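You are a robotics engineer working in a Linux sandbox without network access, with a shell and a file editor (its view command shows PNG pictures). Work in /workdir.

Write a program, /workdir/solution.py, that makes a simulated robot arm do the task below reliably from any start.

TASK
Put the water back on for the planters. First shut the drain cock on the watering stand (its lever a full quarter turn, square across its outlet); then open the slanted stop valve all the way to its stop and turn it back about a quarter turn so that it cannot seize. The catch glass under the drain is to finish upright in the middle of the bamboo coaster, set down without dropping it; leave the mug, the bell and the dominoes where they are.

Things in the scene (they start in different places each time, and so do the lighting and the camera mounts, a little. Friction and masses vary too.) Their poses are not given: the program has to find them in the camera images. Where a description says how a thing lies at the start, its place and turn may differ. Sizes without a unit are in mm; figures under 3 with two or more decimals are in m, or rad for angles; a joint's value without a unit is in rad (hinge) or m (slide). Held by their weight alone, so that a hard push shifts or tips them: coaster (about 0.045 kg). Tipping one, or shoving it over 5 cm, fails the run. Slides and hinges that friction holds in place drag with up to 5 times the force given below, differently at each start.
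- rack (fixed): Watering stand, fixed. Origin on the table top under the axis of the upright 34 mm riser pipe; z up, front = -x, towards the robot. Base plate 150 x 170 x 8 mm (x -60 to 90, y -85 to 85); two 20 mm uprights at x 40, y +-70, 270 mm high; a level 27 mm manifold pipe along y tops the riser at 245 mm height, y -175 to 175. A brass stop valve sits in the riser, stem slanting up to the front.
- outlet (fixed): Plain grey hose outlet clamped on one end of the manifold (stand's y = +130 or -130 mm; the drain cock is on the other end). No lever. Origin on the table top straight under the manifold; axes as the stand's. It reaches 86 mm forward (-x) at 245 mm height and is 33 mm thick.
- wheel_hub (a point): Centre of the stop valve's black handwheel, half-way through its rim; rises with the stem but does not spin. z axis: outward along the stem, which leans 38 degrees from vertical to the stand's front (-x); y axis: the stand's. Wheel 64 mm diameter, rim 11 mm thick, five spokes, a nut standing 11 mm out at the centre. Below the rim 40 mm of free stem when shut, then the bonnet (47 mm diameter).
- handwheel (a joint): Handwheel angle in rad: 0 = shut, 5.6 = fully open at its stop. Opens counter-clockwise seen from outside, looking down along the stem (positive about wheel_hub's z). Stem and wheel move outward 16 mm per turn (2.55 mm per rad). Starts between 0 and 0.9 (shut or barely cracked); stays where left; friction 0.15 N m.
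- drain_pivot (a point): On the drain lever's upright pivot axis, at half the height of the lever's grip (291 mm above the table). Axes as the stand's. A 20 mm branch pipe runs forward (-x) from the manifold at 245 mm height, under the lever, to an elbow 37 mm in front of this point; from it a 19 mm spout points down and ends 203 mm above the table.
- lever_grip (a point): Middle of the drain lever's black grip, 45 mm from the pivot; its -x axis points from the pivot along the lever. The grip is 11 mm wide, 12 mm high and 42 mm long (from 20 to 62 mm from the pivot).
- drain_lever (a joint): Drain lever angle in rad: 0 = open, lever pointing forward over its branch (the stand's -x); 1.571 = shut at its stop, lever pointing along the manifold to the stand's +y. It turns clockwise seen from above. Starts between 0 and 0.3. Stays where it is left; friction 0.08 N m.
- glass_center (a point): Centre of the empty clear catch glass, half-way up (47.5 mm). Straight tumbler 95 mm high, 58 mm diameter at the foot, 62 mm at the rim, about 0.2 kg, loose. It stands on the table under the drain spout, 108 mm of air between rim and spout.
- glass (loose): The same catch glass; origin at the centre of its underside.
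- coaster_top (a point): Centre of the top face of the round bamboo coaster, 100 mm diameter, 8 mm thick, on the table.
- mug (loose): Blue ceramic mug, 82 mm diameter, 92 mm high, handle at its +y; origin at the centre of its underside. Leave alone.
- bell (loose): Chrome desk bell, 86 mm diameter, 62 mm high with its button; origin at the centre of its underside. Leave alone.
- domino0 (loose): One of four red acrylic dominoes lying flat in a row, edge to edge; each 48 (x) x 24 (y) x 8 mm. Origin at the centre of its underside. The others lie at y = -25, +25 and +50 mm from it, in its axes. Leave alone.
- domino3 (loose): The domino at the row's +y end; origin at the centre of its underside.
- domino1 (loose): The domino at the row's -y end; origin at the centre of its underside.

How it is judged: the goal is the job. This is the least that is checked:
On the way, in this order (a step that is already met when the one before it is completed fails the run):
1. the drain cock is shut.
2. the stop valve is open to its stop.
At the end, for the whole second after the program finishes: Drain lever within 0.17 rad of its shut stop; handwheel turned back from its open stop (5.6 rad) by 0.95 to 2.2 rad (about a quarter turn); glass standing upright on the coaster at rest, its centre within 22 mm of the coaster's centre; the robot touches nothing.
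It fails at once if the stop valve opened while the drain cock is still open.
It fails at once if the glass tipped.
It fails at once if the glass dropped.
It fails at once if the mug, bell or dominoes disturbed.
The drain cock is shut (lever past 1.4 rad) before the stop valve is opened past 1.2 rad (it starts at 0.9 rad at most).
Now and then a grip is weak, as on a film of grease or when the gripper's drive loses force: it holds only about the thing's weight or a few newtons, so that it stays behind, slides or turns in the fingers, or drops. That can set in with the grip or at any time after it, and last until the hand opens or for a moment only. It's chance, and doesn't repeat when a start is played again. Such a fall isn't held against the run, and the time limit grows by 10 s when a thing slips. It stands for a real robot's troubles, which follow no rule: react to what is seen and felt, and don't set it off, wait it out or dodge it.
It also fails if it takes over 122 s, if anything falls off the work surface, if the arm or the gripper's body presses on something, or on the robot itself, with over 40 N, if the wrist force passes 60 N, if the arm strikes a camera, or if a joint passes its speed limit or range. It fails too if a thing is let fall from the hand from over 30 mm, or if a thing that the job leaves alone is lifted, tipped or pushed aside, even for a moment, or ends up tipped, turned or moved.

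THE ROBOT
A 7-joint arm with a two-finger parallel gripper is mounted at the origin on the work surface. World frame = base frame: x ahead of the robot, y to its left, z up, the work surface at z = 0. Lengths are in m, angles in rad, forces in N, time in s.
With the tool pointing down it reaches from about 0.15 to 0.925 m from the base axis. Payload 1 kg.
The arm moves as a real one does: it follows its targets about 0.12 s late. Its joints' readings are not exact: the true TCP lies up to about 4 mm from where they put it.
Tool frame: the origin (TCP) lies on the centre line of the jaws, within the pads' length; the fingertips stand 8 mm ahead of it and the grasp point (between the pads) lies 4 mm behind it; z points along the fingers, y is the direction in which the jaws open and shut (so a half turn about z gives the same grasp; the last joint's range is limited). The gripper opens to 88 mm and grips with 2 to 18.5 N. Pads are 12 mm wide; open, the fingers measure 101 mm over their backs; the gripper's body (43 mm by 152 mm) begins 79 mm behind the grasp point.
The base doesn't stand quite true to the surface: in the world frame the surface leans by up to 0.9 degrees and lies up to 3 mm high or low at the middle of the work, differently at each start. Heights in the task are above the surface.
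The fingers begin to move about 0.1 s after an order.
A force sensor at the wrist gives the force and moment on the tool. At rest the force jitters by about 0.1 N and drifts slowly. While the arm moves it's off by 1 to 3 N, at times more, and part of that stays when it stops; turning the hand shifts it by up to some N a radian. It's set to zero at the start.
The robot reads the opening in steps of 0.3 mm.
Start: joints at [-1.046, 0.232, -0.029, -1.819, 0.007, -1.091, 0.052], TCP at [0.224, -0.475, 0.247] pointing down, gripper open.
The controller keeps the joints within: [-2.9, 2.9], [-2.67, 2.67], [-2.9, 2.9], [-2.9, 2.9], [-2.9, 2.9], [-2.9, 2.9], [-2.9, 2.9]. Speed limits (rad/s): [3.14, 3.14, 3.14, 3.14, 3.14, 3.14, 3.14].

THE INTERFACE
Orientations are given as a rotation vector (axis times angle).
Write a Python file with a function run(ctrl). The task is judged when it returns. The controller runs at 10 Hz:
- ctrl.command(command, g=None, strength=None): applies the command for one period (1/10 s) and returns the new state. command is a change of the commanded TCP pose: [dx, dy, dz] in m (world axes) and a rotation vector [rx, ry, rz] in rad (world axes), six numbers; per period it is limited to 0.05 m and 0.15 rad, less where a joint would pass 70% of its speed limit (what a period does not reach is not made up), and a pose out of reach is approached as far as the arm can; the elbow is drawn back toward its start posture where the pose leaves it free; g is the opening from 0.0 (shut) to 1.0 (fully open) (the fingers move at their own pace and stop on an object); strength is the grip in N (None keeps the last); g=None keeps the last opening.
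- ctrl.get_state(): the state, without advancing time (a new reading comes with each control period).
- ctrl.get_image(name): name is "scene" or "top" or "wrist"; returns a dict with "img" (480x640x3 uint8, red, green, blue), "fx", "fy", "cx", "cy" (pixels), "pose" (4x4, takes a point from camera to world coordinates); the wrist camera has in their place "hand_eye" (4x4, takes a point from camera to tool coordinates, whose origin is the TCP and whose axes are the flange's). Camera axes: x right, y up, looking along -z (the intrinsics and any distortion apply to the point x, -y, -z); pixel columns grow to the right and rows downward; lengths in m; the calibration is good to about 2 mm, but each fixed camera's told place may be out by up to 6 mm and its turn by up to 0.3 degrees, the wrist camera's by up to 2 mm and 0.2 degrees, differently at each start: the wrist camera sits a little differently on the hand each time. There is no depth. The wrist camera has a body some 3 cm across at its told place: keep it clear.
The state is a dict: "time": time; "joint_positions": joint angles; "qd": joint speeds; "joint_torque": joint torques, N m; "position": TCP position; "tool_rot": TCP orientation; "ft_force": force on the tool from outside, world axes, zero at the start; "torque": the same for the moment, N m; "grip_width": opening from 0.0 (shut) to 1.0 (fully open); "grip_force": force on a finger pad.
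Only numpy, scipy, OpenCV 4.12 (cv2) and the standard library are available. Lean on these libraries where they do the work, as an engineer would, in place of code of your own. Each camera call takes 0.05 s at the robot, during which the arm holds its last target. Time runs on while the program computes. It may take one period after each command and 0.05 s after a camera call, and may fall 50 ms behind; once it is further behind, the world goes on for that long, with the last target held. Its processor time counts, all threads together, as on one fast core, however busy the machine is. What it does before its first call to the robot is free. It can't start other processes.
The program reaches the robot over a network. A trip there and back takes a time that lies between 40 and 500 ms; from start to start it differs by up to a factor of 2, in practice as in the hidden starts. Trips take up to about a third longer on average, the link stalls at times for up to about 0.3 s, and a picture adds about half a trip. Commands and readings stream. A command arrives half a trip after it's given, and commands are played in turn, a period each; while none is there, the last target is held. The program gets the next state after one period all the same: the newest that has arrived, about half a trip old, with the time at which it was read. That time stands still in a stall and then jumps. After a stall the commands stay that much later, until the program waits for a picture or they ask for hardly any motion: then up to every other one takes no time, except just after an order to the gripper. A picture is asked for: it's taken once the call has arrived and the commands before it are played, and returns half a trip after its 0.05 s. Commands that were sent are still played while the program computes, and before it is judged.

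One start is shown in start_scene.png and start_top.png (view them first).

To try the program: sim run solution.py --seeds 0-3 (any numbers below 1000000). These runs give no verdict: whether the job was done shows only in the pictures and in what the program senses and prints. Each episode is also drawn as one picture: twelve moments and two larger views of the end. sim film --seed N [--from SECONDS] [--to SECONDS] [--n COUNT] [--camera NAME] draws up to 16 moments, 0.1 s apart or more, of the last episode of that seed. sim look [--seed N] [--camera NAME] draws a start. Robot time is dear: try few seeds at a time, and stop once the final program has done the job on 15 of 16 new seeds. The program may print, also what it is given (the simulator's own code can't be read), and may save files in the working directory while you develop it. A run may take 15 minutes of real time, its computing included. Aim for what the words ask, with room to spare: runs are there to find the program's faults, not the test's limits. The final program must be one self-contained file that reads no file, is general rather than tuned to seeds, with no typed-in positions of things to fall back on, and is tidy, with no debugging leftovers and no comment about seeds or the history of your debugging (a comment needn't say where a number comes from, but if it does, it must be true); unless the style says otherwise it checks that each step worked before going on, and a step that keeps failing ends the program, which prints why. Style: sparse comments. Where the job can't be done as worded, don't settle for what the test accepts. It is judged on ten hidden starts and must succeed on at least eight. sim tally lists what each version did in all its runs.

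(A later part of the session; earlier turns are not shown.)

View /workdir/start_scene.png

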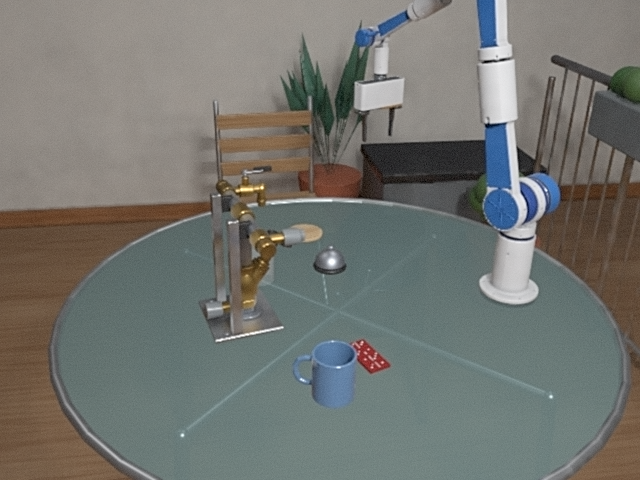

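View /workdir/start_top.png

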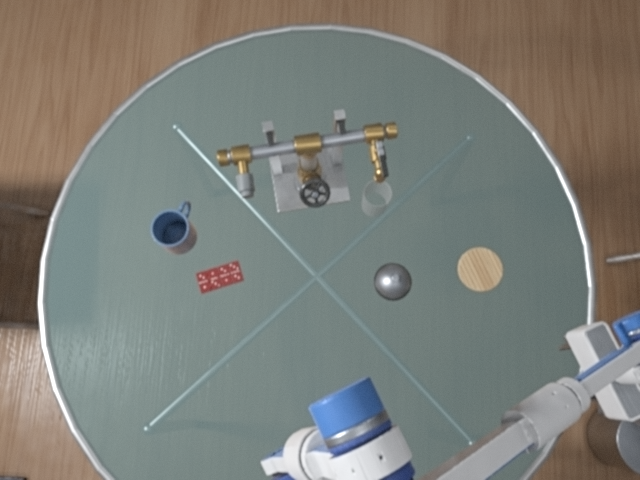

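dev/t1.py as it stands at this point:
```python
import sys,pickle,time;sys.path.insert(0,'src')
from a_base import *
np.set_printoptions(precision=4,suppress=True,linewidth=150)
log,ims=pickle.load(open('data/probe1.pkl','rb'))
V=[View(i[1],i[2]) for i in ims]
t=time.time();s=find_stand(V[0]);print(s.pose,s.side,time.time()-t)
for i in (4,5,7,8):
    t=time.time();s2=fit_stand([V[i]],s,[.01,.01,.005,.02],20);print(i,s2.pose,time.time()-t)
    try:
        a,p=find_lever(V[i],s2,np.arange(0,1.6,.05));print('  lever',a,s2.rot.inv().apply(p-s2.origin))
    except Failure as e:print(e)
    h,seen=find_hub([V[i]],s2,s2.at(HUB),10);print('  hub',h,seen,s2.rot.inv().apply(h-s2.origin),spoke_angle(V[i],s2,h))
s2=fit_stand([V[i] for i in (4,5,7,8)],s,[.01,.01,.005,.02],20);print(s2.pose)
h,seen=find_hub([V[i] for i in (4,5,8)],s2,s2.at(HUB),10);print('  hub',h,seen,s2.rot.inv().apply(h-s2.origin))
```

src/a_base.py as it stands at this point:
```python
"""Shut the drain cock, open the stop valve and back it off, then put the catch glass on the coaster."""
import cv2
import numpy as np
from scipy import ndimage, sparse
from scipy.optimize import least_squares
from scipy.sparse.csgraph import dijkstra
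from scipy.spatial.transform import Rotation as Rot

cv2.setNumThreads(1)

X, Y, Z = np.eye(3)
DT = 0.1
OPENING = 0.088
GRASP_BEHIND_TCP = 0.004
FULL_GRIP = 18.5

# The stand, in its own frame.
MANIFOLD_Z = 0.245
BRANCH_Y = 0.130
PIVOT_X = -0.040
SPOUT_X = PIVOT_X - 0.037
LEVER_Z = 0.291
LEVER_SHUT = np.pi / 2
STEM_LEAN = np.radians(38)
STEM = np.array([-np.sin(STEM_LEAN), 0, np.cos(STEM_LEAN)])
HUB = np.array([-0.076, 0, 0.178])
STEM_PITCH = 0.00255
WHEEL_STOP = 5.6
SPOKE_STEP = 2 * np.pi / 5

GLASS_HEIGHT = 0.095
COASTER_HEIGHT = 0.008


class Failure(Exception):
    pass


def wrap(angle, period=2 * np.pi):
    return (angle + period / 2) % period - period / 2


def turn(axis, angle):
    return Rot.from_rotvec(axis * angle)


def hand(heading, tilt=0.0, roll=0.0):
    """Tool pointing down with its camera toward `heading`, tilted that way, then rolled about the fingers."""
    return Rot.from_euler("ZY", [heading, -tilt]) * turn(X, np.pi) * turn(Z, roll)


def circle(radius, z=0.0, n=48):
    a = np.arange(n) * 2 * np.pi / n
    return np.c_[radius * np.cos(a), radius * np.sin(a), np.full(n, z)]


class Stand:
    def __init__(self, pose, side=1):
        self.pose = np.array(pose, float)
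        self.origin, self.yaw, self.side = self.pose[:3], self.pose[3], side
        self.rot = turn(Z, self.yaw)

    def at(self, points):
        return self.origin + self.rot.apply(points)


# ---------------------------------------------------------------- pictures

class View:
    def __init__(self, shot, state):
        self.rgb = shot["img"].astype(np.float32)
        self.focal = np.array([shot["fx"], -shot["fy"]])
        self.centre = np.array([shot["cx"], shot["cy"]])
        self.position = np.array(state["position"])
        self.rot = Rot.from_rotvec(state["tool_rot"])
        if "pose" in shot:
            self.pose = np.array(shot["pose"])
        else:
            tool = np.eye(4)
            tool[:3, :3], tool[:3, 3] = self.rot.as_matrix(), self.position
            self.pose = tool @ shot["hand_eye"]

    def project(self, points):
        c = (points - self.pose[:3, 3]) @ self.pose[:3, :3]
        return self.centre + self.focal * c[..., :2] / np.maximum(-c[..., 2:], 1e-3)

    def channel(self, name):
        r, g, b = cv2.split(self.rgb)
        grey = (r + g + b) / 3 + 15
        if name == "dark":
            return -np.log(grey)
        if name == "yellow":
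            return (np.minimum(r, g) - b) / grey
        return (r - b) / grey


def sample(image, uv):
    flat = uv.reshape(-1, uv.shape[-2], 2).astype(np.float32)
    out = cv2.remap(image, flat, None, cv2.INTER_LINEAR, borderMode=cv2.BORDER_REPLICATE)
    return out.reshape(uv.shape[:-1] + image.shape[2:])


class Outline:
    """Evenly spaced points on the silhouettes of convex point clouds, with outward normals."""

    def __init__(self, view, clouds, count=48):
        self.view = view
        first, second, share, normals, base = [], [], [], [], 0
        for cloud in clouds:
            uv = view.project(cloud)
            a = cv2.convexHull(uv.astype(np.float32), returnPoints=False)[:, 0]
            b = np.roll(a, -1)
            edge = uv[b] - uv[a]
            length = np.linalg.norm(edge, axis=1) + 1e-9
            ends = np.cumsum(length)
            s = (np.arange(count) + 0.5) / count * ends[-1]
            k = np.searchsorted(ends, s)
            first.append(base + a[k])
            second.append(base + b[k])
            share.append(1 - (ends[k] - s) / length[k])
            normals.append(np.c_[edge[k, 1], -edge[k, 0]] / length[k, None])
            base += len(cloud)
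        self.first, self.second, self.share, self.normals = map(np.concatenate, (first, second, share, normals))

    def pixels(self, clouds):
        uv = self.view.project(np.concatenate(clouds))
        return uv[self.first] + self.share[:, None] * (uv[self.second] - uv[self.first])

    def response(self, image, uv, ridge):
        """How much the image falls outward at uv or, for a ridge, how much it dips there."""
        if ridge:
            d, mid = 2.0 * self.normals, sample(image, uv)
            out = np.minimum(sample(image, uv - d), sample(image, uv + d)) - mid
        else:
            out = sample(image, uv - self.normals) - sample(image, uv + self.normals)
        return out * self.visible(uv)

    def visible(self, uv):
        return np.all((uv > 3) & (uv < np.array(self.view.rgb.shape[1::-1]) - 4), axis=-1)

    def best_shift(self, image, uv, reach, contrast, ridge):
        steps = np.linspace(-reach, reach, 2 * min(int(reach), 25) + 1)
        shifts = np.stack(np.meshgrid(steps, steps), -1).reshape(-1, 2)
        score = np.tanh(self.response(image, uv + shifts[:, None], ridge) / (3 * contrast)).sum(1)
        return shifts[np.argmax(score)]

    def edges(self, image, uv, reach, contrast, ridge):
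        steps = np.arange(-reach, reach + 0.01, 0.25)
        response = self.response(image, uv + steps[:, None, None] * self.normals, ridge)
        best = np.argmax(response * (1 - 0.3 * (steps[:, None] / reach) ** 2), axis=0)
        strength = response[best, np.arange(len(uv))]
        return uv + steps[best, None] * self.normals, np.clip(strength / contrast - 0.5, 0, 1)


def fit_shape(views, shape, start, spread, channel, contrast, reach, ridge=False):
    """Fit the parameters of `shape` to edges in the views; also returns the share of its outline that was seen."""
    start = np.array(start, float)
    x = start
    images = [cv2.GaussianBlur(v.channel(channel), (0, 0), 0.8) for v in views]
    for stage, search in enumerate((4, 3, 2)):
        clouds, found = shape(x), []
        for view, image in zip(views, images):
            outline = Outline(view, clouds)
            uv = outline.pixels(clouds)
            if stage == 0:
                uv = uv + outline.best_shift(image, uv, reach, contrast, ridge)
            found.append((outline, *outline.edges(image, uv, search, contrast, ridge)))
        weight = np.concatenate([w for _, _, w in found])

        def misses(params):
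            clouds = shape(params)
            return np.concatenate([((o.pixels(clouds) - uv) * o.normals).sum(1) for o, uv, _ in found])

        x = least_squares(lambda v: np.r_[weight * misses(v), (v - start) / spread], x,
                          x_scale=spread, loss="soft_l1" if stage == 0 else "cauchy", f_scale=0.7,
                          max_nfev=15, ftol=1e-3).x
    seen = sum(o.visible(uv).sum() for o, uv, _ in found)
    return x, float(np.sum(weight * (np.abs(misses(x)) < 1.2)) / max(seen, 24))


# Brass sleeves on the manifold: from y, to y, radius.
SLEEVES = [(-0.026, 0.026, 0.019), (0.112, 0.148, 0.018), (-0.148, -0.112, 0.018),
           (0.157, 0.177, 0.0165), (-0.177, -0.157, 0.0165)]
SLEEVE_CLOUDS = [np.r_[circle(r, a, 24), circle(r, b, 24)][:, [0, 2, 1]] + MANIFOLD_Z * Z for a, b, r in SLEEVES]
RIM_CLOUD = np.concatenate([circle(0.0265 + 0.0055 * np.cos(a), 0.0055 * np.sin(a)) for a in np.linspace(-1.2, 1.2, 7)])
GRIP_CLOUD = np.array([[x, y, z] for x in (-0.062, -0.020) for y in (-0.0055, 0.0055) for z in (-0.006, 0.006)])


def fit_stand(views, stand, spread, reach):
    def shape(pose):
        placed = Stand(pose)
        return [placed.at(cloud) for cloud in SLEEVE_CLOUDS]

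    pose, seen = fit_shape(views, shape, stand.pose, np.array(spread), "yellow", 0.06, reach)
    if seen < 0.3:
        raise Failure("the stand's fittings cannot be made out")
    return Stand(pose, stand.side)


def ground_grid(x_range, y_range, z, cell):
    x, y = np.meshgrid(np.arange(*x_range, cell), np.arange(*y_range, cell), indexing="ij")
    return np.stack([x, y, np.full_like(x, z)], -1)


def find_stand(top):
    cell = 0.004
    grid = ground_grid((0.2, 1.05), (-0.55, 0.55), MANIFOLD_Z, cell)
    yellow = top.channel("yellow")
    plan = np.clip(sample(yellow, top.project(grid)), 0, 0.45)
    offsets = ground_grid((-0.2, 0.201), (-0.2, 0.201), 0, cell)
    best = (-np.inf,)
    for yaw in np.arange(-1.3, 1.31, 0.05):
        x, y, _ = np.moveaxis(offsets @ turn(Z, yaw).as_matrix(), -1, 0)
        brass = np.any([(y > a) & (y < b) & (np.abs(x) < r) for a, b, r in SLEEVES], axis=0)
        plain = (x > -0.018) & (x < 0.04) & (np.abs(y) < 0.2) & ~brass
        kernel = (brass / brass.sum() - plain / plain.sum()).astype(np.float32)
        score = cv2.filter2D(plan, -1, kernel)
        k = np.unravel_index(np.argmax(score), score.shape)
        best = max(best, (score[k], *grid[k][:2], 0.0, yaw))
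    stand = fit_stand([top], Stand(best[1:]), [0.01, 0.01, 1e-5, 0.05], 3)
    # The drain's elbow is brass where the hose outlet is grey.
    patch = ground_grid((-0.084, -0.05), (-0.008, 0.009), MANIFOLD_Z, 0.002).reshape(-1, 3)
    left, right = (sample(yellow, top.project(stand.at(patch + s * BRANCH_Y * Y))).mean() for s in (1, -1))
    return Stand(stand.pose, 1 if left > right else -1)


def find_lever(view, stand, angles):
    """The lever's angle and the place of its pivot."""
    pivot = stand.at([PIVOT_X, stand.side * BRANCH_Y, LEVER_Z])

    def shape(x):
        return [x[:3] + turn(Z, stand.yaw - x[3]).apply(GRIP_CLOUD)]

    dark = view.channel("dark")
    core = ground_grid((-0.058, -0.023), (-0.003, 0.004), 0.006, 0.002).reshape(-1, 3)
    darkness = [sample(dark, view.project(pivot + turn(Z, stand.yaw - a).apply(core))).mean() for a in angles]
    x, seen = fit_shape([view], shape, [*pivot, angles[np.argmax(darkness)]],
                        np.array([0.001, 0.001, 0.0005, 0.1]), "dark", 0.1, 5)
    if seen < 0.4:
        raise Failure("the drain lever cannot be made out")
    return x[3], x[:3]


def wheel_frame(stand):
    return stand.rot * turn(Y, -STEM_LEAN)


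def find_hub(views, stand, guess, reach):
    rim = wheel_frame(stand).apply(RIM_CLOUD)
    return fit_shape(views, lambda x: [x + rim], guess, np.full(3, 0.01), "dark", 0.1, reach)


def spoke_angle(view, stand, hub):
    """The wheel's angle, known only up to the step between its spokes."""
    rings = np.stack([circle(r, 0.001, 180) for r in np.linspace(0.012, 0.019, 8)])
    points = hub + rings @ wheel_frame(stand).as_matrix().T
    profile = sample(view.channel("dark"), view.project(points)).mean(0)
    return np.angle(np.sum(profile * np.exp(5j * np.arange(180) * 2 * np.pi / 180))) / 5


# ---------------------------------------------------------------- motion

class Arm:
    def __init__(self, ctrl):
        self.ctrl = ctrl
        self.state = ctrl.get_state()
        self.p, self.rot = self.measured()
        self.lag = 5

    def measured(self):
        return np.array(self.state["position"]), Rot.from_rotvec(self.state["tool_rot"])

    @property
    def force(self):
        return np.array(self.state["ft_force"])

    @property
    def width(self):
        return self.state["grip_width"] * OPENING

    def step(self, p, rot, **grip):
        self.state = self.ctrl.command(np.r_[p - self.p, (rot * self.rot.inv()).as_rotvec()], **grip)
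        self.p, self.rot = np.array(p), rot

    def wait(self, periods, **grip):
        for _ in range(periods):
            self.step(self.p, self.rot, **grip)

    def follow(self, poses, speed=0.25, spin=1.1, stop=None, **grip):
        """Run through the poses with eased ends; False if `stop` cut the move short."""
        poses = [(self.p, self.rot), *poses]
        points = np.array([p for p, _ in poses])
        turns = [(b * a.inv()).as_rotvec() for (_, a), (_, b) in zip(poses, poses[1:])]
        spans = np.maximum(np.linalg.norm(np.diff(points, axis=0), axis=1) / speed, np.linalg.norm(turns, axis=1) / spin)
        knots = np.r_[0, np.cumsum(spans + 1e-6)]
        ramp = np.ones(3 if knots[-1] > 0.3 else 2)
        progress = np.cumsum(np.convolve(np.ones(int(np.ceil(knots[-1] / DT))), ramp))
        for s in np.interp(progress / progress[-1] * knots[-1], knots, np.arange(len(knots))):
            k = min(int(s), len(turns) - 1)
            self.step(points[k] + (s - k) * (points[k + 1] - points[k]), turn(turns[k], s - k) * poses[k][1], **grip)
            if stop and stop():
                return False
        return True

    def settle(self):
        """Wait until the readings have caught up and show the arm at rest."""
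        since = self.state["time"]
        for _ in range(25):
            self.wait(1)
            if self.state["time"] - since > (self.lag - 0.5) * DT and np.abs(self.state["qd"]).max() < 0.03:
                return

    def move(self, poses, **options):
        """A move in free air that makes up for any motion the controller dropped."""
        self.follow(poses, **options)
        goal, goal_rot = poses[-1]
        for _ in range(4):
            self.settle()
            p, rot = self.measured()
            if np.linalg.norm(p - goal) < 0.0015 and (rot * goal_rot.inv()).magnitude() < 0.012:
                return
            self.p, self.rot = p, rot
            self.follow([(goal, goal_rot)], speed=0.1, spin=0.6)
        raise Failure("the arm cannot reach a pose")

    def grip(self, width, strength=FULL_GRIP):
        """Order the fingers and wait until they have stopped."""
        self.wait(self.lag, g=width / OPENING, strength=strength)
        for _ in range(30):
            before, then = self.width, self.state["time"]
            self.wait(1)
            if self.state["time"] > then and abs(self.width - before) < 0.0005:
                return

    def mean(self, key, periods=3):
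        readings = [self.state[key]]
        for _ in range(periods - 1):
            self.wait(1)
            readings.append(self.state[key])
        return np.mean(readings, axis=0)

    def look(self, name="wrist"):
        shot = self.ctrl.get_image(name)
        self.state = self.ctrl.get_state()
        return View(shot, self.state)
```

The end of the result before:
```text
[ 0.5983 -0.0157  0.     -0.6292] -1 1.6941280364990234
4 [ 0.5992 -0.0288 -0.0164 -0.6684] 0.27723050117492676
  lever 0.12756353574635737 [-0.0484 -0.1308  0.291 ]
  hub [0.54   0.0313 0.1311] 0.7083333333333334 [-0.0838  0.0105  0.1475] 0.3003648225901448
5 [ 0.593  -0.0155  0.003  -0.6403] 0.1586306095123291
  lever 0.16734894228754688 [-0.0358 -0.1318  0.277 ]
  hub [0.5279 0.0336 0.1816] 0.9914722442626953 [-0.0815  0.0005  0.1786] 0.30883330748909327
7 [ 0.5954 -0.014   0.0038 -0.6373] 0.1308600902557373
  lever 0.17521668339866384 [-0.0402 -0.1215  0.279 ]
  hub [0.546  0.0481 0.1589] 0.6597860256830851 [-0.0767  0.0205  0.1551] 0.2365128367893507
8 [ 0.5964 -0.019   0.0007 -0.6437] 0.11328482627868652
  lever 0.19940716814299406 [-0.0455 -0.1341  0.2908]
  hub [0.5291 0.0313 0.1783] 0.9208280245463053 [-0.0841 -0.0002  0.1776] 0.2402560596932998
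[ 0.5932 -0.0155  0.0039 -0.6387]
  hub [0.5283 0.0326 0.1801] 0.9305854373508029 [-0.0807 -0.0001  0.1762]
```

```bash
cd /workdir; python3 - <<'E'
import re
s=open('src/a_base.py').read()
old=s[s.index("        x = least_squares(lambda v"):s.index("    seen = sum(o.visible")]
new='''        for _ in range(2):
            trust = 0.4 * weight / np.hypot(1, misses(x) / (search - 1) * 1.5 if stage else 0)
            x = least_squares(lambda v: np.r_[trust * misses(v), (v - start) / spread], x,
                              x_scale=spread, max_nfev=3).x
'''
s=s.replace(old,new)
s=s.replace("HUB = np.array([-0.076, 0, 0.178])","HUB = np.array([-0.080, 0, 0.177])")
s=s.replace("""    cell = 0.004
    grid = ground_grid((0.2, 1.05), (-0.55, 0.55)""","""    cell = 0.006
    grid = ground_grid((0.2, 1.05), (-0.55, 0.55)""")
s=s.replace("np.arange(-1.3, 1.31, 0.05)","np.arange(-1.3, 1.31, 0.06)")
open('src/a_base.py','w').write(s)
E
cat >> dev/t1.py <<'E'
out=[]
for i in (4,5,7,8):
    v=V[i];im=cv2.resize(v.rgb.astype('u1')[...,::-1],None,fx=2,fy=2,interpolation=cv2.INTER_CUBIC)
    a,p=find_lever(v,s2,np.arange(0,1.6,.05))
    cl=[s2.at(c) for c in SLEEVE_CLOUDS]+[h+wheel_frame(s2).apply(RIM_CLOUD),p+turn(Z,s2.yaw-a).apply(GRIP_CLOUD)]
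    for u in Outline(v,cl).pixels(cl):cv2.circle(im,tuple(np.round(u*2+.5).astype(int)),1,(0,0,255),-1)
    out.append(im[:660,300:1260])
cv2.imwrite('t.png',np.vstack([np.hstack(out[:2]),np.hstack(out[2:])]))
E
python3 dev/t1.py
```

View /workdir/t.png

```text
[ 0.5985 -0.0153  0.     -0.6288] -1 0.9090328216552734
4 [ 0.5941 -0.0182 -0.0021 -0.6377] 0.2597174644470215
  lever 0.12230340414711745 [-0.0404 -0.1301  0.291 ]
  hub [0.5289 0.0325 0.1781] 1.0 [-0.0825  0.0019  0.1802] 0.29650102672260786
5 [ 0.5933 -0.0155  0.0026 -0.64  ] 0.1251051425933838
  lever 0.12879349424347777 [-0.0405 -0.1303  0.2909]
  hub [0.5282 0.0336 0.1809] 0.9922341505686442 [-0.0815  0.0005  0.1784] 0.30782028724847016
7 [ 0.5956 -0.0139  0.0034 -0.6361] 0.14136767387390137
the drain lever cannot be made out
  hub [0.5338 0.0348 0.1762] 0.6041666666666666 [-0.0786  0.0024  0.1728] 0.2675783988717054
8 [ 0.5961 -0.0189  0.0011 -0.6417] 0.07925796508789062
  lever 0.09522459235764774 [-0.04   -0.1299  0.291 ]
  hub [0.5293 0.031  0.178 ] 0.9195581277211508 [-0.0834 -0.      0.1769] 0.23982781702224312
[ 0.5932 -0.0154  0.0038 -0.6389]
  hub [0.5283 0.0325 0.1801] 0.9382496939765083 [-0.0807 -0.0002  0.1762]
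```

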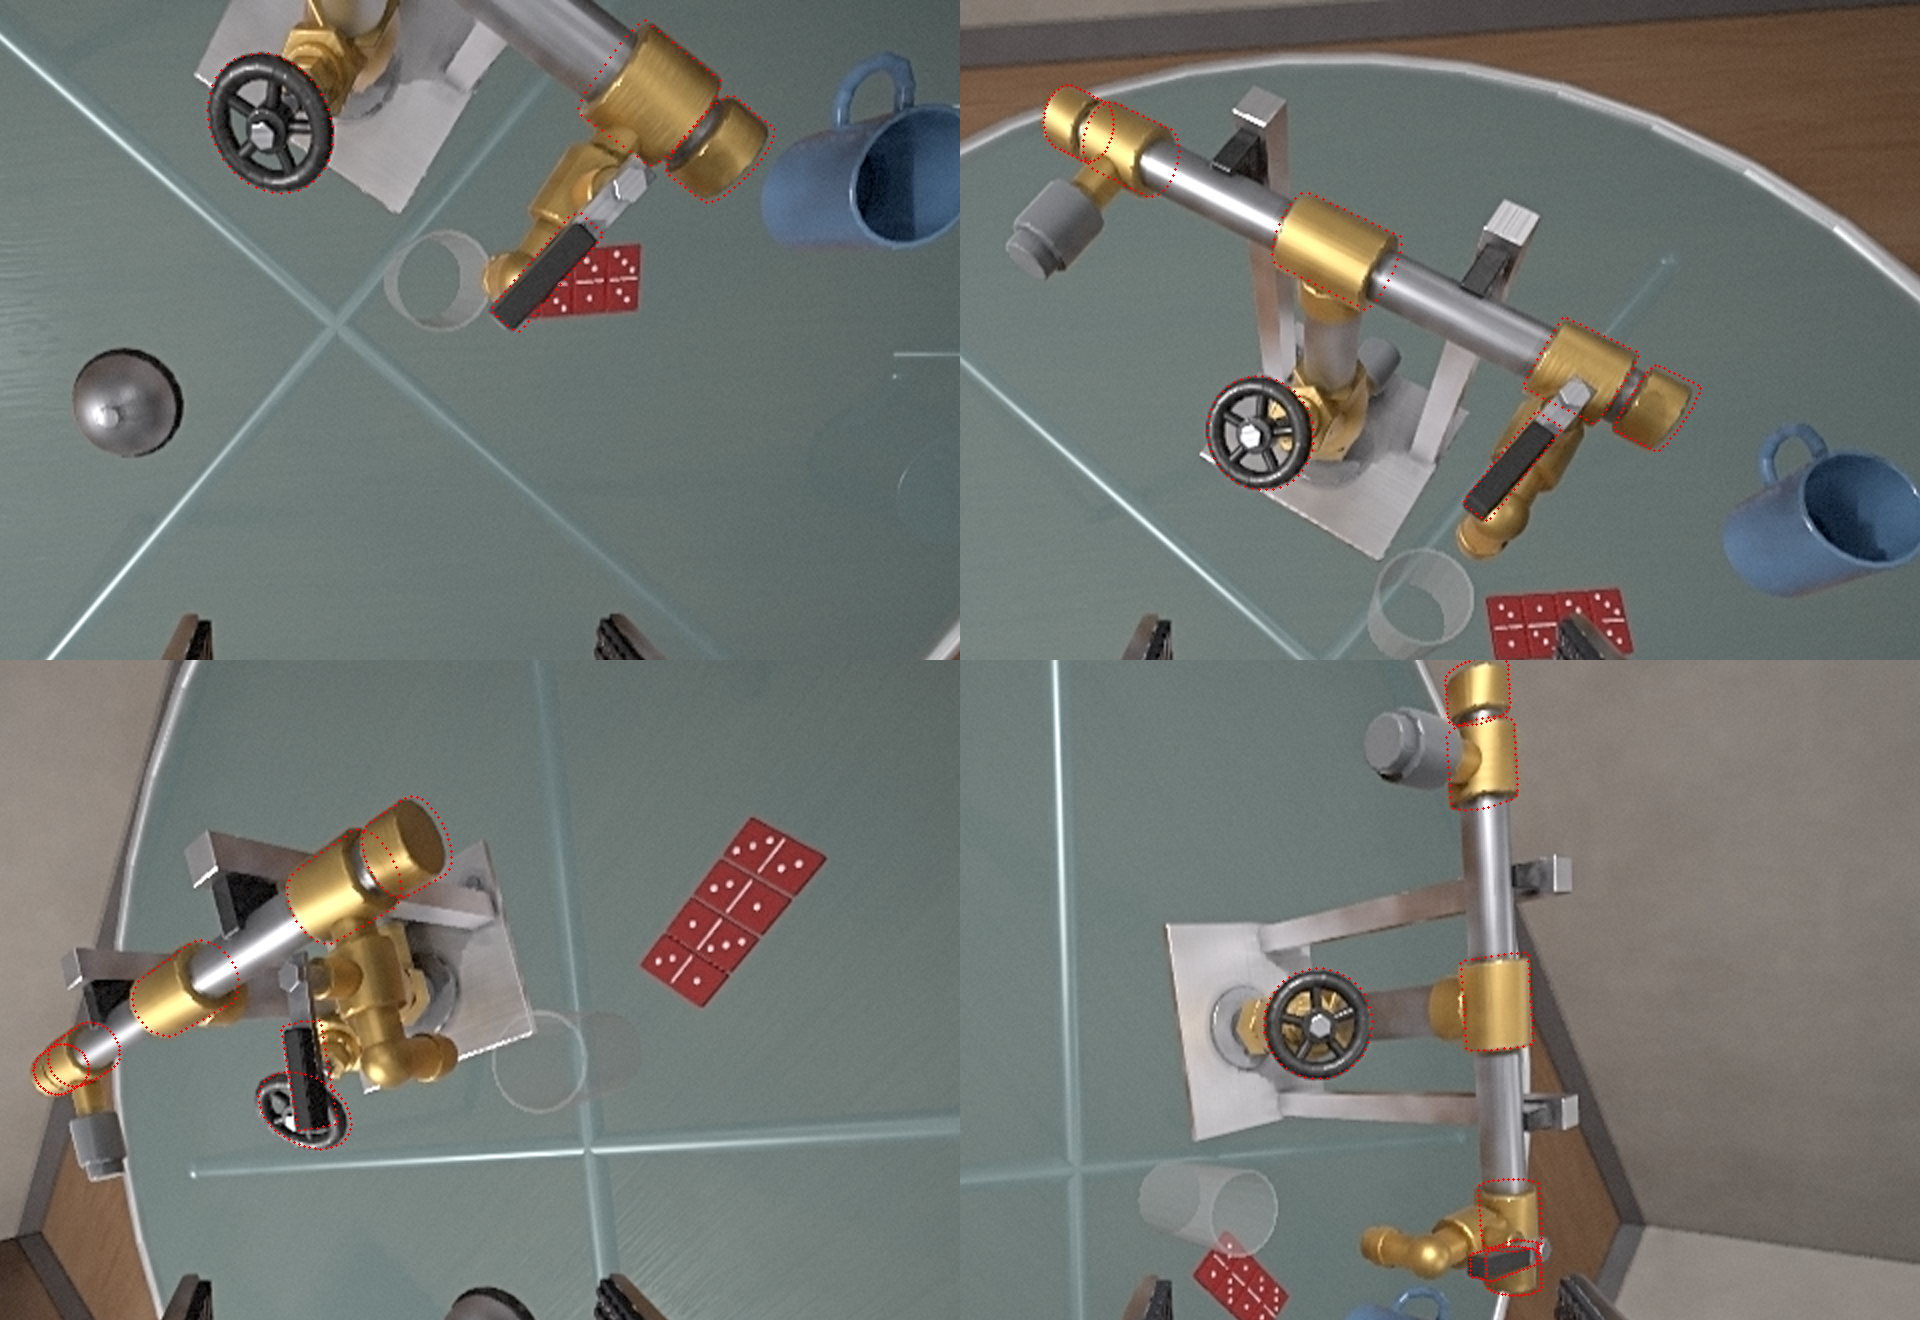

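```bash
cd /workdir; sed -i 's/PIVOT_X = -0.040/PIVOT_X = -0.044/; s/(0.157, 0.177, 0.0165), (-0.177, -0.157, 0.0165)/(0.157, 0.175, 0.0165), (-0.175, -0.157, 0.0165)/' src/a_base.py
cat > dev/exp1.py <<'E'
def run(ctrl):
    np.set_printoptions(precision=4,suppress=True,linewidth=150)
    arm=Arm(ctrl)
    top=arm.look("top"); arm.look("scene")
    stand=find_stand(top); print(arm.state['time'],stand.pose,stand.side)
    pivot=stand.at([PIVOT_X,stand.side*BRANCH_Y,LEVER_Z])
    def finger(a,gap=0.,up=0.):
        return pivot+turn(Z,stand.yaw-a).apply([-0.048,-0.012-gap,up-0.004]),hand(stand.yaw-a)
    arm.move([(np.r_[arm.p[:2],0.36],arm.rot),(stand.at([-0.12,stand.side*0.09,0.37]),hand(stand.yaw,0.3))],speed=0.35,g=0.)
    v=arm.look()
    stand=fit_stand([v],stand,[.008,.008,.004,.01],22);a,pivot=find_lever(v,stand,np.arange(-.05,.4,.03));print(arm.state['time'],stand.pose,a,stand.rot.inv().apply(pivot-stand.origin))
    arm.move([finger(a,.009,.03),finger(a,.009)],speed=.12)
    f0=arm.mean('ft_force');arm.look()
    arm.follow([finger(x) for x in np.linspace(a,1.42,15)],speed=.04,spin=.7)
    arm.settle()
    for x in np.arange(1.42,1.72,.008):
        arm.step(*finger(x));f=arm.rot.inv().apply(arm.force-f0);print(round(x,3),f,arm.rot.inv().apply(arm.measured()[0]-arm.p))
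        if abs(f[1])>14:break
    arm.settle();print(arm.rot.inv().apply(arm.force-f0));arm.look()
    arm.move([finger(1.5,.005),finger(1.5,.005,.05)],speed=.12)
    v=arm.look();a,_=find_lever(v,stand,np.arange(0,1.7,.03));print(arm.state['time'],'lever',a)
    if a<1.45:return
    axis=stand.rot.apply(STEM);hub=stand.at(HUB)
    def at(roll,out=0.):return hub+axis*(out-GRASP_BEHIND_TCP),hand(stand.yaw,STEM_LEAN,roll)
    arm.move([(stand.at([-.16,0,.34]),hand(stand.yaw,.3)),at(0,.07)],g=1.)
    v=arm.look();h,seen=find_hub([v],stand,hub,15);print(h,seen,spoke_angle(v,stand,h),arm.state['joint_positions'])
    rc=-arm.state['joint_positions'][6]
    arm.move([at(rc+1.5,.05)])
    v2=arm.look();h,seen=find_hub([v2],stand,hub,15);print(h,seen,spoke_angle(v2,stand,h),arm.state['joint_positions'])
    hub,seen=find_hub([v,v2],stand,hub,15);print(hub,seen,stand.rot.inv().apply(hub-stand.origin))
    for bite in range(2):
        arm.move([at(rc+1.5)],speed=.08)
        f0=arm.mean('ft_force');t0=arm.mean('torque')
        arm.grip(0.04)
        def rep():
            v=arm.look();h,seen=find_hub([v],stand,hub,5);print(round(arm.state['time'],1),'w',round(arm.width,4),arm.state['grip_force'],'F',arm.rot.inv().apply(arm.force-f0),'T',arm.rot.inv().apply(arm.state['torque']-t0),'h',wheel_frame(stand).inv().apply(h-hub),round(seen,2),'spoke',round(spoke_angle(v,stand,h),3),arm.state['joint_positions'].round(2))
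        rep()
        for k in range(1,4):
            hub=hub+axis*STEM_PITCH
            arm.follow([at(rc+1.5-k)],spin=.8);arm.settle();rep()
        arm.grip(OPENING);rep()
    arm.move([at(rc-1.5,.06)],speed=.1)
E
cat src/a_base.py dev/exp1.py dev/logwrap.py > dev/x.py; sim run dev/x.py --seeds 0
```

```text
seed 0: ran (55.87 s, 0.33 s of it while the program computed)
  peaks (forces smoothed over 0.04 s; joint_speed as a share of its limit): {'wrist_N': 18.05, 'joint_speed': 0.49}
  printed:
    0.6167 [ 0.5984 -0.0156  0.     -0.6287] -1
    5.7667 [ 0.5929 -0.0146  0.0029 -0.6379] 0.14892115775494122 [-0.0434 -0.13    0.291 ]
    1.42 [-2.1291  2.0645 -1.3508] [-0.0011  0.0006 -0.0002]
    1.428 [-3.3816  2.7194 -0.8183] [-0.001   0.0007 -0.0002]
    1.436 [-3.2709  2.4813 -0.4878] [-0.0005  0.001  -0.0002]
    1.444 [-3.4066  2.6622 -0.5194] [-0.0004  0.0013 -0.0002]
    1.452 [-3.4087  2.689  -0.47  ] [-0.0003  0.0017 -0.0002]
    1.46 [-3.3358  2.6422 -0.8689] [-0.0003  0.0017 -0.0002]
    1.468 [-3.3709  2.4086 -1.0402] [-0.0004  0.0017 -0.0002]
    1.476 [-3.2719  2.3884 -0.736 ] [-0.0004  0.0016 -0.0002]
    1.484 [-3.4034  2.5526 -0.8786] [-0.0004  0.0016 -0.0002]
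    1.492 [-3.627   1.9957 -0.4167] [-0.0004  0.0016 -0.0002]
    1.5 [-3.4138  2.4132 -0.5321] [-0.0005  0.0016 -0.0002]
    1.508 [-3.4735  2.393  -0.3866] [-0.0005  0.0015 -0.0002]
    1.516 [-3.8103  2.5365 -0.5758] [-0.0005  0.0015 -0.0002]
    1.524 [-3.7901  2.432  -0.4451] [-0.0006  0.0015 -0.0002]
    1.532 [-3.5716  2.83   -0.5952] [-0.0006  0.0014 -0.0002]
    1.54 [-3.8277  2.5803 -0.5144] [-0.0006  0.0014 -0.0002]
    1.548 [-3.3141  2.5632 -0.4097] [-0.0007  0.0013 -0.0002]
    1.556 [-3.6021  2.4763 -0.5278] [-0.0007  0.0014 -0.0002]
    1.564 [-3.6302  2.4502 -0.4391] [-0.0007  0.0014 -0.0002]
    1.572 [-3.6732  2.1577 -0.6806] [-0.0007  0.0013 -0.0002]
    1.58 [-3.9938  2.2246 -0.3964] [-0.0008  0.0014 -0.0002]
    1.588 [-3.7296  2.2552 -0.4816] [-0.0008  0.0014 -0.0002]
    1.596 [-3.7817  2.394  -0.2616] [-0.0008  0.0014 -0.0002]
    1.604 [-3.7222  2.2689 -0.4092] [-0.0008  0.0014 -0.0002]
    1.612 [-3.8102  2.7923 -0.5602] [-0.0008  0.0014 -0.0002]
    1.62 [-3.8543  2.6746 -0.2059] [-0.0009  0.0014 -0.0002]
    1.628 [-3.6226  2.4313  0.0724] [-0.0009  0.0015 -0.0002]
    1.636 [-3.6363  3.0247 -0.7365] [-0.0009  0.0015 -0.0002]
    1.644 [-3.0355  3.7704 -0.9138] [-0.0008  0.0019 -0.0001]
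    1.652 [-2.9815  4.4174 -1.4652] [-0.0008  0.0022 -0.0001]
    1.66 [-2.8254  5.5298 -2.0798] [-0.0007  0.0026 -0.0001]
    1.668 [-2.4776  6.3585 -2.5892] [-0.0007  0.003  -0.    ]
    1.676 [-1.6398  6.9107 -2.9271] [-0.0007  0.0033 -0.    ]
    1.684 [-1.9041  7.407  -3.0806] [-0.0006  0.0037  0.    ]
    1.692 [-1.2626  8.2347 -3.7212] [-0.0005  0.0041  0.0001]
    1.7 [-0.9836  9.0628 -4.2193] [-0.0005  0.0044  0.0001]
    1.708 [-0.4457  9.7764 -4.6323] [-0.0004  0.0048  0.0001]
    1.716 [-0.3606 10.688  -5.3266] [-0.0004  0.0051  0.0001]
    [ 1.0136 13.2921 -7.0802]
    17.55 lever 1.6272371086711601
    [0.5282 0.0328 0.1781] 1.0 0.2831976504319873 [ 0.5064  0.0856 -0.0504 -2.2518 -0.9706 -0.7205  1.824 ]
    [0.5281 0.032  0.1784] 1.0 0.2770516074989672 [ 0.5381  0.1307 -0.1181 -2.2501 -1.0095 -0.6694  1.5282]
    [0.5281 0.0325 0.1786] 1.0 [-0.0802 -0.0008  0.1756]
    28.9 w 0.0635 18.499690890312195 F [-0.0251  4.1406 -5.1821] T [-0.7585 -0.015  -0.1015] h [ 0.0002 -0.0005 -0.0002] 0.92 spoke 0.303 [ 0.58  0.25 -0.25 -2.24 -1.12 -0.54  1.62]
    31.5 w 0.0635 18.499459326267242 F [-6.0154  4.1314 -7.6408] T [-0.9076 -0.8779  0.1833] h [ 0.0023 -0.0016 -0.0005] 0.9 spoke 0.037 [ 0.54  0.24 -0.2  -2.25 -1.12 -0.56  0.62]
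    34.7 w 0.0635 18.49963903427124 F [-8.6117 -0.4265 -3.3606] T [-0.5432 -1.1853  0.1404] h [ 0.0043 -0.0002 -0.0005] 0.88 spoke -0.232 [ 0.53  0.23 -0.2  -2.24 -1.11 -0.56 -0.39]
    37.9 w 0.0635 18.500141501426697 F [-7.0881 -5.1655  1.6645] T [-0.0355 -0.9249  0.1281] h [ 0.0041  0.0024 -0.0003] 0.83 spoke -0.489 [ 0.54  0.23 -0.19 -2.24 -1.11 -0.57 -1.39]
    39.1 w 0.0881 0.0 F [-2.0997 -0.9224 -0.11  ] T [ 0.0233 -0.0752 -0.0055] h [ 0.004   0.002  -0.0003] 0.9 spoke -0.498 [ 0.56  0.23 -0.21 -2.24 -1.1  -0.57 -1.4 ]
    44.3 w 0.0635 18.49980980157852 F [ 0.3915  3.8319 -5.4047] T [-0.6826  0.1116 -0.1216] h [ 0.0001 -0.0005 -0.0002] 0.92 spoke -0.523 [ 0.86  0.31 -0.55 -2.21 -0.97 -0.48  1.51]
    46.9 w 0.0635 18.499602377414703 F [-5.1903  4.1931 -6.561 ] T [-0.919 -0.683  0.162] h [ 0.0023 -0.0016 -0.0005] 0.91 spoke 0.466 [ 0.7   0.25 -0.37 -2.23 -1.04 -0.53  0.56]
    49.2 w 0.0635 18.499621152877808 F [-8.248   0.6445 -0.5964] T [-1.0131 -1.059   0.1383] h [ 0.0042 -0.0003 -0.0004] 0.93 spoke 0.191 [ 0.61  0.23 -0.26 -2.24 -1.07 -0.56 -0.42]
    51.8 w 0.0582 19.7504081889565 F [12.0303 -0.1452  6.8035] T [-0.1702  2.3935  0.942 ] h [ 0.0042  0.002  -0.0017] 0.77 spoke 0.601 [ 0.57  0.22 -0.2  -2.26 -1.07 -0.58 -1.41]
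    52.9 w 0.0881 0.0 F [-2.1831 -1.6459  0.105 ] T [ 0.0379 -0.0818  0.0008] h [ 0.0041  0.0019 -0.0015] 0.93 spoke 0.583 [ 0.58  0.22 -0.22 -2.24 -1.07 -0.58 -1.42]
    data/r7978.pkl
seed 0 drawn, picture: /workdir/pics/film_2_0.png
1 run
```

```bash
cd /workdir; cat > dev/mont.py <<'E'
import sys,pickle,cv2,numpy as np
log,ims=pickle.load(open(sys.argv[1],'rb'))
idx=[int(i) for i in sys.argv[2:]] or range(len(ims))
I=[]
for i in idx:
    im=ims[i][1]['img'][...,::-1].copy();cv2.putText(im,f"{i} t={ims[i][2]['time']:.1f}",(5,25),0,.8,(0,255,255),2);I.append(im)
c=3 if len(I)<=9 else 4 if len(I)<=20 else 5
while len(I)%c:I.append(0*I[0])
M=np.vstack([np.hstack(I[i:i+c]) for i in range(0,len(I),c)]);cv2.imwrite('t.png',cv2.resize(M,None,fx=3/c,fy=3/c,interpolation=cv2.INTER_AREA))
E
python3 dev/mont.py data/r7978.pkl 2 3 4 5 6 7 8 11 17; python3 - <<'E'
import pickle,numpy as np
from scipy.spatial.transform import Rotation as Rot
np.set_printoptions(precision=3,suppress=True,linewidth=150)
log,ims=pickle.load(open('data/r7978.pkl','rb'))
for c,k,s in log:
    if 27<s['time']<32 or 49<s['time']<53:
        R=Rot.from_rotvec(s['tool_rot']);print(round(s['time'],2),np.linalg.norm(c[3:]).round(3),k,round(s['grip_width']*88,1),round(s['grip_force'],1),R.inv().apply(s['ft_force']),R.inv().apply(s['torque']),s['joint_positions'][6].round(3),s['joint_torque'][6].round(3))
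E
```

View /workdir/t.png

```text
27.18 0.0 {} 88.1 0.0 [-0.953  0.589  0.371] [ 0.046 -0.211  0.001] 1.625 -0.109
27.25 0.0 {} 88.1 0.0 [-0.934  0.63   0.583] [ 0.049 -0.213 -0.001] 1.625 -0.098
27.36 0.0 {} 88.1 0.0 [-1.05   0.565  0.364] [ 0.044 -0.221 -0.006] 1.625 -0.013
27.48 0.0 {} 88.1 0.0 [-1.127  0.48   0.269] [ 0.032 -0.214 -0.003] 1.624 -0.028
27.57 0.0 {} 88.1 0.0 [-0.862  0.663  0.323] [ 0.038 -0.204 -0.012] 1.624 -0.061
27.63 0.0 {'g': 0.4545454545454546, 'strength': 18.5} 88.1 0.0 [-0.946  0.436  0.351] [ 0.037 -0.221 -0.   ] 1.624 -0.101
27.76 0.0 {'g': 0.4545454545454546, 'strength': 18.5} 88.1 0.0 [-1.015  0.417  0.359] [ 0.042 -0.229 -0.028] 1.623 -0.031
27.86 0.0 {'g': 0.4545454545454546, 'strength': 18.5} 88.1 0.0 [-0.949  0.609  0.457] [ 0.026 -0.219 -0.015] 1.623 -0.054
27.93 0.0 {'g': 0.4545454545454546, 'strength': 18.5} 88.1 0.0 [-0.981  0.694  0.231] [ 0.025 -0.229 -0.017] 1.622 -0.072
28.06 0.0 {'g': 0.4545454545454546, 'strength': 18.5} 86.8 0.0 [-0.778  0.505  0.406] [ 0.04  -0.214 -0.01 ] 1.622 -0.053
28.18 0.0 {} 69.2 0.0 [-0.916  0.644  0.358] [ 0.035 -0.213 -0.01 ] 1.621 -0.049
28.27 0.0 {} 63.5 18.5 [-1.644  2.489 -2.428] [-0.329 -0.338 -0.063] 1.621 -0.056
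28.37 0.0 {} 63.5 18.5 [-1.075  2.413 -2.173] [-0.284 -0.223 -0.079] 1.62 -0.003
29.01 0.026 {} 63.5 18.5 [-0.999  4.753 -5.068] [-0.784 -0.224 -0.104] 1.619 0.029
29.12 0.051 {} 63.5 18.5 [-1.021  4.996 -5.28 ] [-0.785 -0.215 -0.1  ] 1.619 0.073
29.22 0.077 {} 63.5 18.5 [-0.921  5.001 -4.916] [-0.769 -0.198  0.033] 1.618 -0.114
29.34 0.077 {} 63.5 18.5 [-1.434  5.498 -8.293] [-0.897 -0.32   0.193] 1.595 -0.245
29.43 0.077 {} 63.5 18.5 [ -2.186   6.724 -13.186] [-1.012 -0.447  0.22 ] 1.554 -0.331
29.54 0.077 {} 63.5 18.5 [ -5.001   6.239 -13.028] [-1.09  -0.803  0.222] 1.482 -0.313
29.64 0.077 {} 63.5 18.5 [ -5.387   6.5   -12.705] [-1.072 -0.832  0.233] 1.408 -0.317
29.73 0.077 {} 63.5 18.5 [ -5.836   6.633 -13.512] [-1.038 -0.907  0.22 ] 1.339 -0.332
29.84 0.077 {} 63.5 18.5 [ -6.171   6.438 -13.602] [-1.016 -0.993  0.219] 1.261 -0.308
29.93 0.077 {} 63.5 18.5 [ -6.456   6.044 -13.846] [-0.977 -1.045  0.224] 1.196 -0.319
30.03 0.077 {} 63.5 18.5 [ -7.366   6.499 -13.721] [-0.939 -1.115  0.214] 1.121 -0.335
30.13 0.077 {} 63.5 18.5 [ -8.051   6.001 -14.735] [-0.889 -1.196  0.221] 1.045 -0.297
30.15 0.077 {} 63.5 18.5 [ -8.199   6.024 -14.626] [-0.896 -1.202  0.225] 1.032 -0.326
30.34 0.051 {} 63.5 18.5 [ -8.682   4.783 -13.882] [-0.819 -1.307  0.228] 0.885 -0.36
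30.44 0.026 {} 63.5 18.5 [ -9.114   4.983 -13.676] [-0.757 -1.36   0.193] 0.815 -0.265
30.53 0.0 {} 63.5 18.5 [ -9.454   4.749 -14.745] [-0.731 -1.401  0.225] 0.775 -0.333
30.61 0.0 {} 63.5 18.5 [ -9.83    4.121 -14.246] [-0.721 -1.408  0.205] 0.732 -0.327
30.72 0.0 {} 63.5 18.5 [-10.244   3.011 -14.505] [-0.688 -1.435  0.205] 0.674 -0.267
30.82 0.0 {} 63.5 18.5 [-10.222   3.513 -14.783] [-0.629 -1.474  0.206] 0.639 -0.294
30.9 0.0 {} 63.5 18.5 [-10.511   3.875 -15.192] [-0.72  -1.518  0.195] 0.628 -0.293
31.03 0.0 {} 63.5 18.5 [-8.602  3.774 -9.945] [-0.73  -1.184  0.176] 0.623 -0.219
31.6 0.026 {} 63.5 18.5 [-7.154  3.729 -7.11 ] [-0.735 -0.964  0.166] 0.619 -0.282
31.69 0.051 {} 63.5 18.5 [-7.054  3.567 -7.178] [-0.712 -0.957  0.161] 0.619 -0.26
31.79 0.077 {} 63.5 18.5 [-7.029  3.584 -7.433] [-0.736 -0.957  0.168] 0.616 -0.249
31.82 0.077 {} 63.5 18.5 [-6.88   3.97  -7.703] [-0.755 -0.964  0.184] 0.613 -0.272
49.31 0.026 {} 63.5 18.5 [-7.954 -0.316 -0.19 ] [-0.84  -0.912  0.166] -0.42 -0.234
49.45 0.051 {} 63.5 18.5 [-8.014 -0.222 -0.255] [-0.842 -0.911  0.149] -0.42 -0.238
49.54 0.077 {} 63.5 18.5 [-8.147 -0.255 -0.528] [-0.844 -0.92   0.161] -0.423 -0.211
49.62 0.077 {} 63.5 18.5 [-8.096 -0.208 -1.786] [-0.85  -0.962  0.153] -0.435 -0.262
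49.74 0.077 {} 63.5 18.5 [-10.309  -0.371  -4.227] [-0.843 -1.223  0.174] -0.479 -0.27
49.84 0.077 {} 63.5 18.5 [-9.826 -1.88  -2.858] [-0.706 -1.218  0.165] -0.538 -0.287
49.95 0.077 {} 63.5 18.5 [-9.44  -2.187 -3.078] [-0.684 -1.242  0.153] -0.609 -0.266
50.03 0.077 {} 63.5 18.5 [-9.804 -2.122 -2.364] [-0.664 -1.226  0.169] -0.67 -0.302
50.14 0.077 {} 63.5 18.5 [-9.586 -2.554 -2.062] [-0.584 -1.214  0.188] -0.752 -0.244
50.25 0.077 {} 63.5 18.5 [-4.585  0.332  8.222] [-0.53  -0.286  1.052] -0.827 -1.215
50.34 0.077 {} 63.5 18.5 [-2.004 -0.783  7.641] [-0.318  0.113  1.097] -0.896 -1.21
50.45 0.077 {} 63.5 18.5 [ 0.637 -1.001  7.266] [-0.095  0.567  1.153] -0.978 -1.301
50.53 0.077 {} 63.2 18.5 [ 2.808 -2.279  6.542] [-0.069  0.814  1.148] -1.042 -1.274
50.65 0.051 {} 62.9 18.7 [ 6.208 -2.084  6.037] [-0.015  1.393  1.097] -1.131 -1.209
50.73 0.026 {} 61.9 19.0 [ 7.688 -2.22   4.311] [0.069 1.819 1.04 ] -1.195 -1.138
50.73 0.0 {} 61.9 19.0 [ 7.688 -2.22   4.311] [0.069 1.819 1.04 ] -1.195 -1.138
50.94 0.0 {} 59.5 19.8 [13.38  -3.488  1.61 ] [0.232 2.662 0.951] -1.34 -1.014
51.04 0.0 {} 58.9 20.0 [13.819 -3.575  1.232] [0.259 2.795 0.915] -1.37 -0.976
51.13 0.0 {} 58.5 20.1 [14.912 -3.622 -0.107] [0.262 2.949 0.909] -1.39 -1.024
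51.21 0.0 {} 58.2 20.2 [14.911 -3.739 -1.247] [0.307 3.023 0.905] -1.399 -1.033
51.33 0.0 {} 58.2 20.1 [14.197 -3.215  2.027] [0.247 2.885 0.894] -1.405 -0.974
51.92 0.0 {'g': 1.0, 'strength': 18.5} 58.2 19.7 [12.643 -0.659  7.551] [-0.2    2.618  0.926] -1.407 -1.026
52.02 0.0 {'g': 1.0, 'strength': 18.5} 58.2 19.8 [12.643 -0.743  7.486] [-0.193  2.629  0.912] -1.407 -0.997
52.12 0.0 {'g': 1.0, 'strength': 18.5} 58.2 19.7 [12.642 -0.538  7.82 ] [-0.22   2.612  0.921] -1.407 -1.008
52.21 0.0 {'g': 1.0, 'strength': 18.5} 65.5 0.0 [-0.655 -1.612  0.253] [ 0.029  0.154 -0.03 ] -1.415 -0.042
52.33 0.0 {'g': 1.0, 'strength': 18.5} 83.8 0.0 [-1.329 -2.137  0.232] [ 0.025  0.122 -0.012] -1.416 -0.069
52.42 0.0 {} 87.5 0.0 [-1.372 -2.255  0.189] [ 0.029  0.145 -0.017] -1.416 -0.05
52.51 0.0 {} 87.8 0.0 [-1.444 -2.23   0.414] [ 0.036  0.147 -0.022] -1.417 -0.078
```

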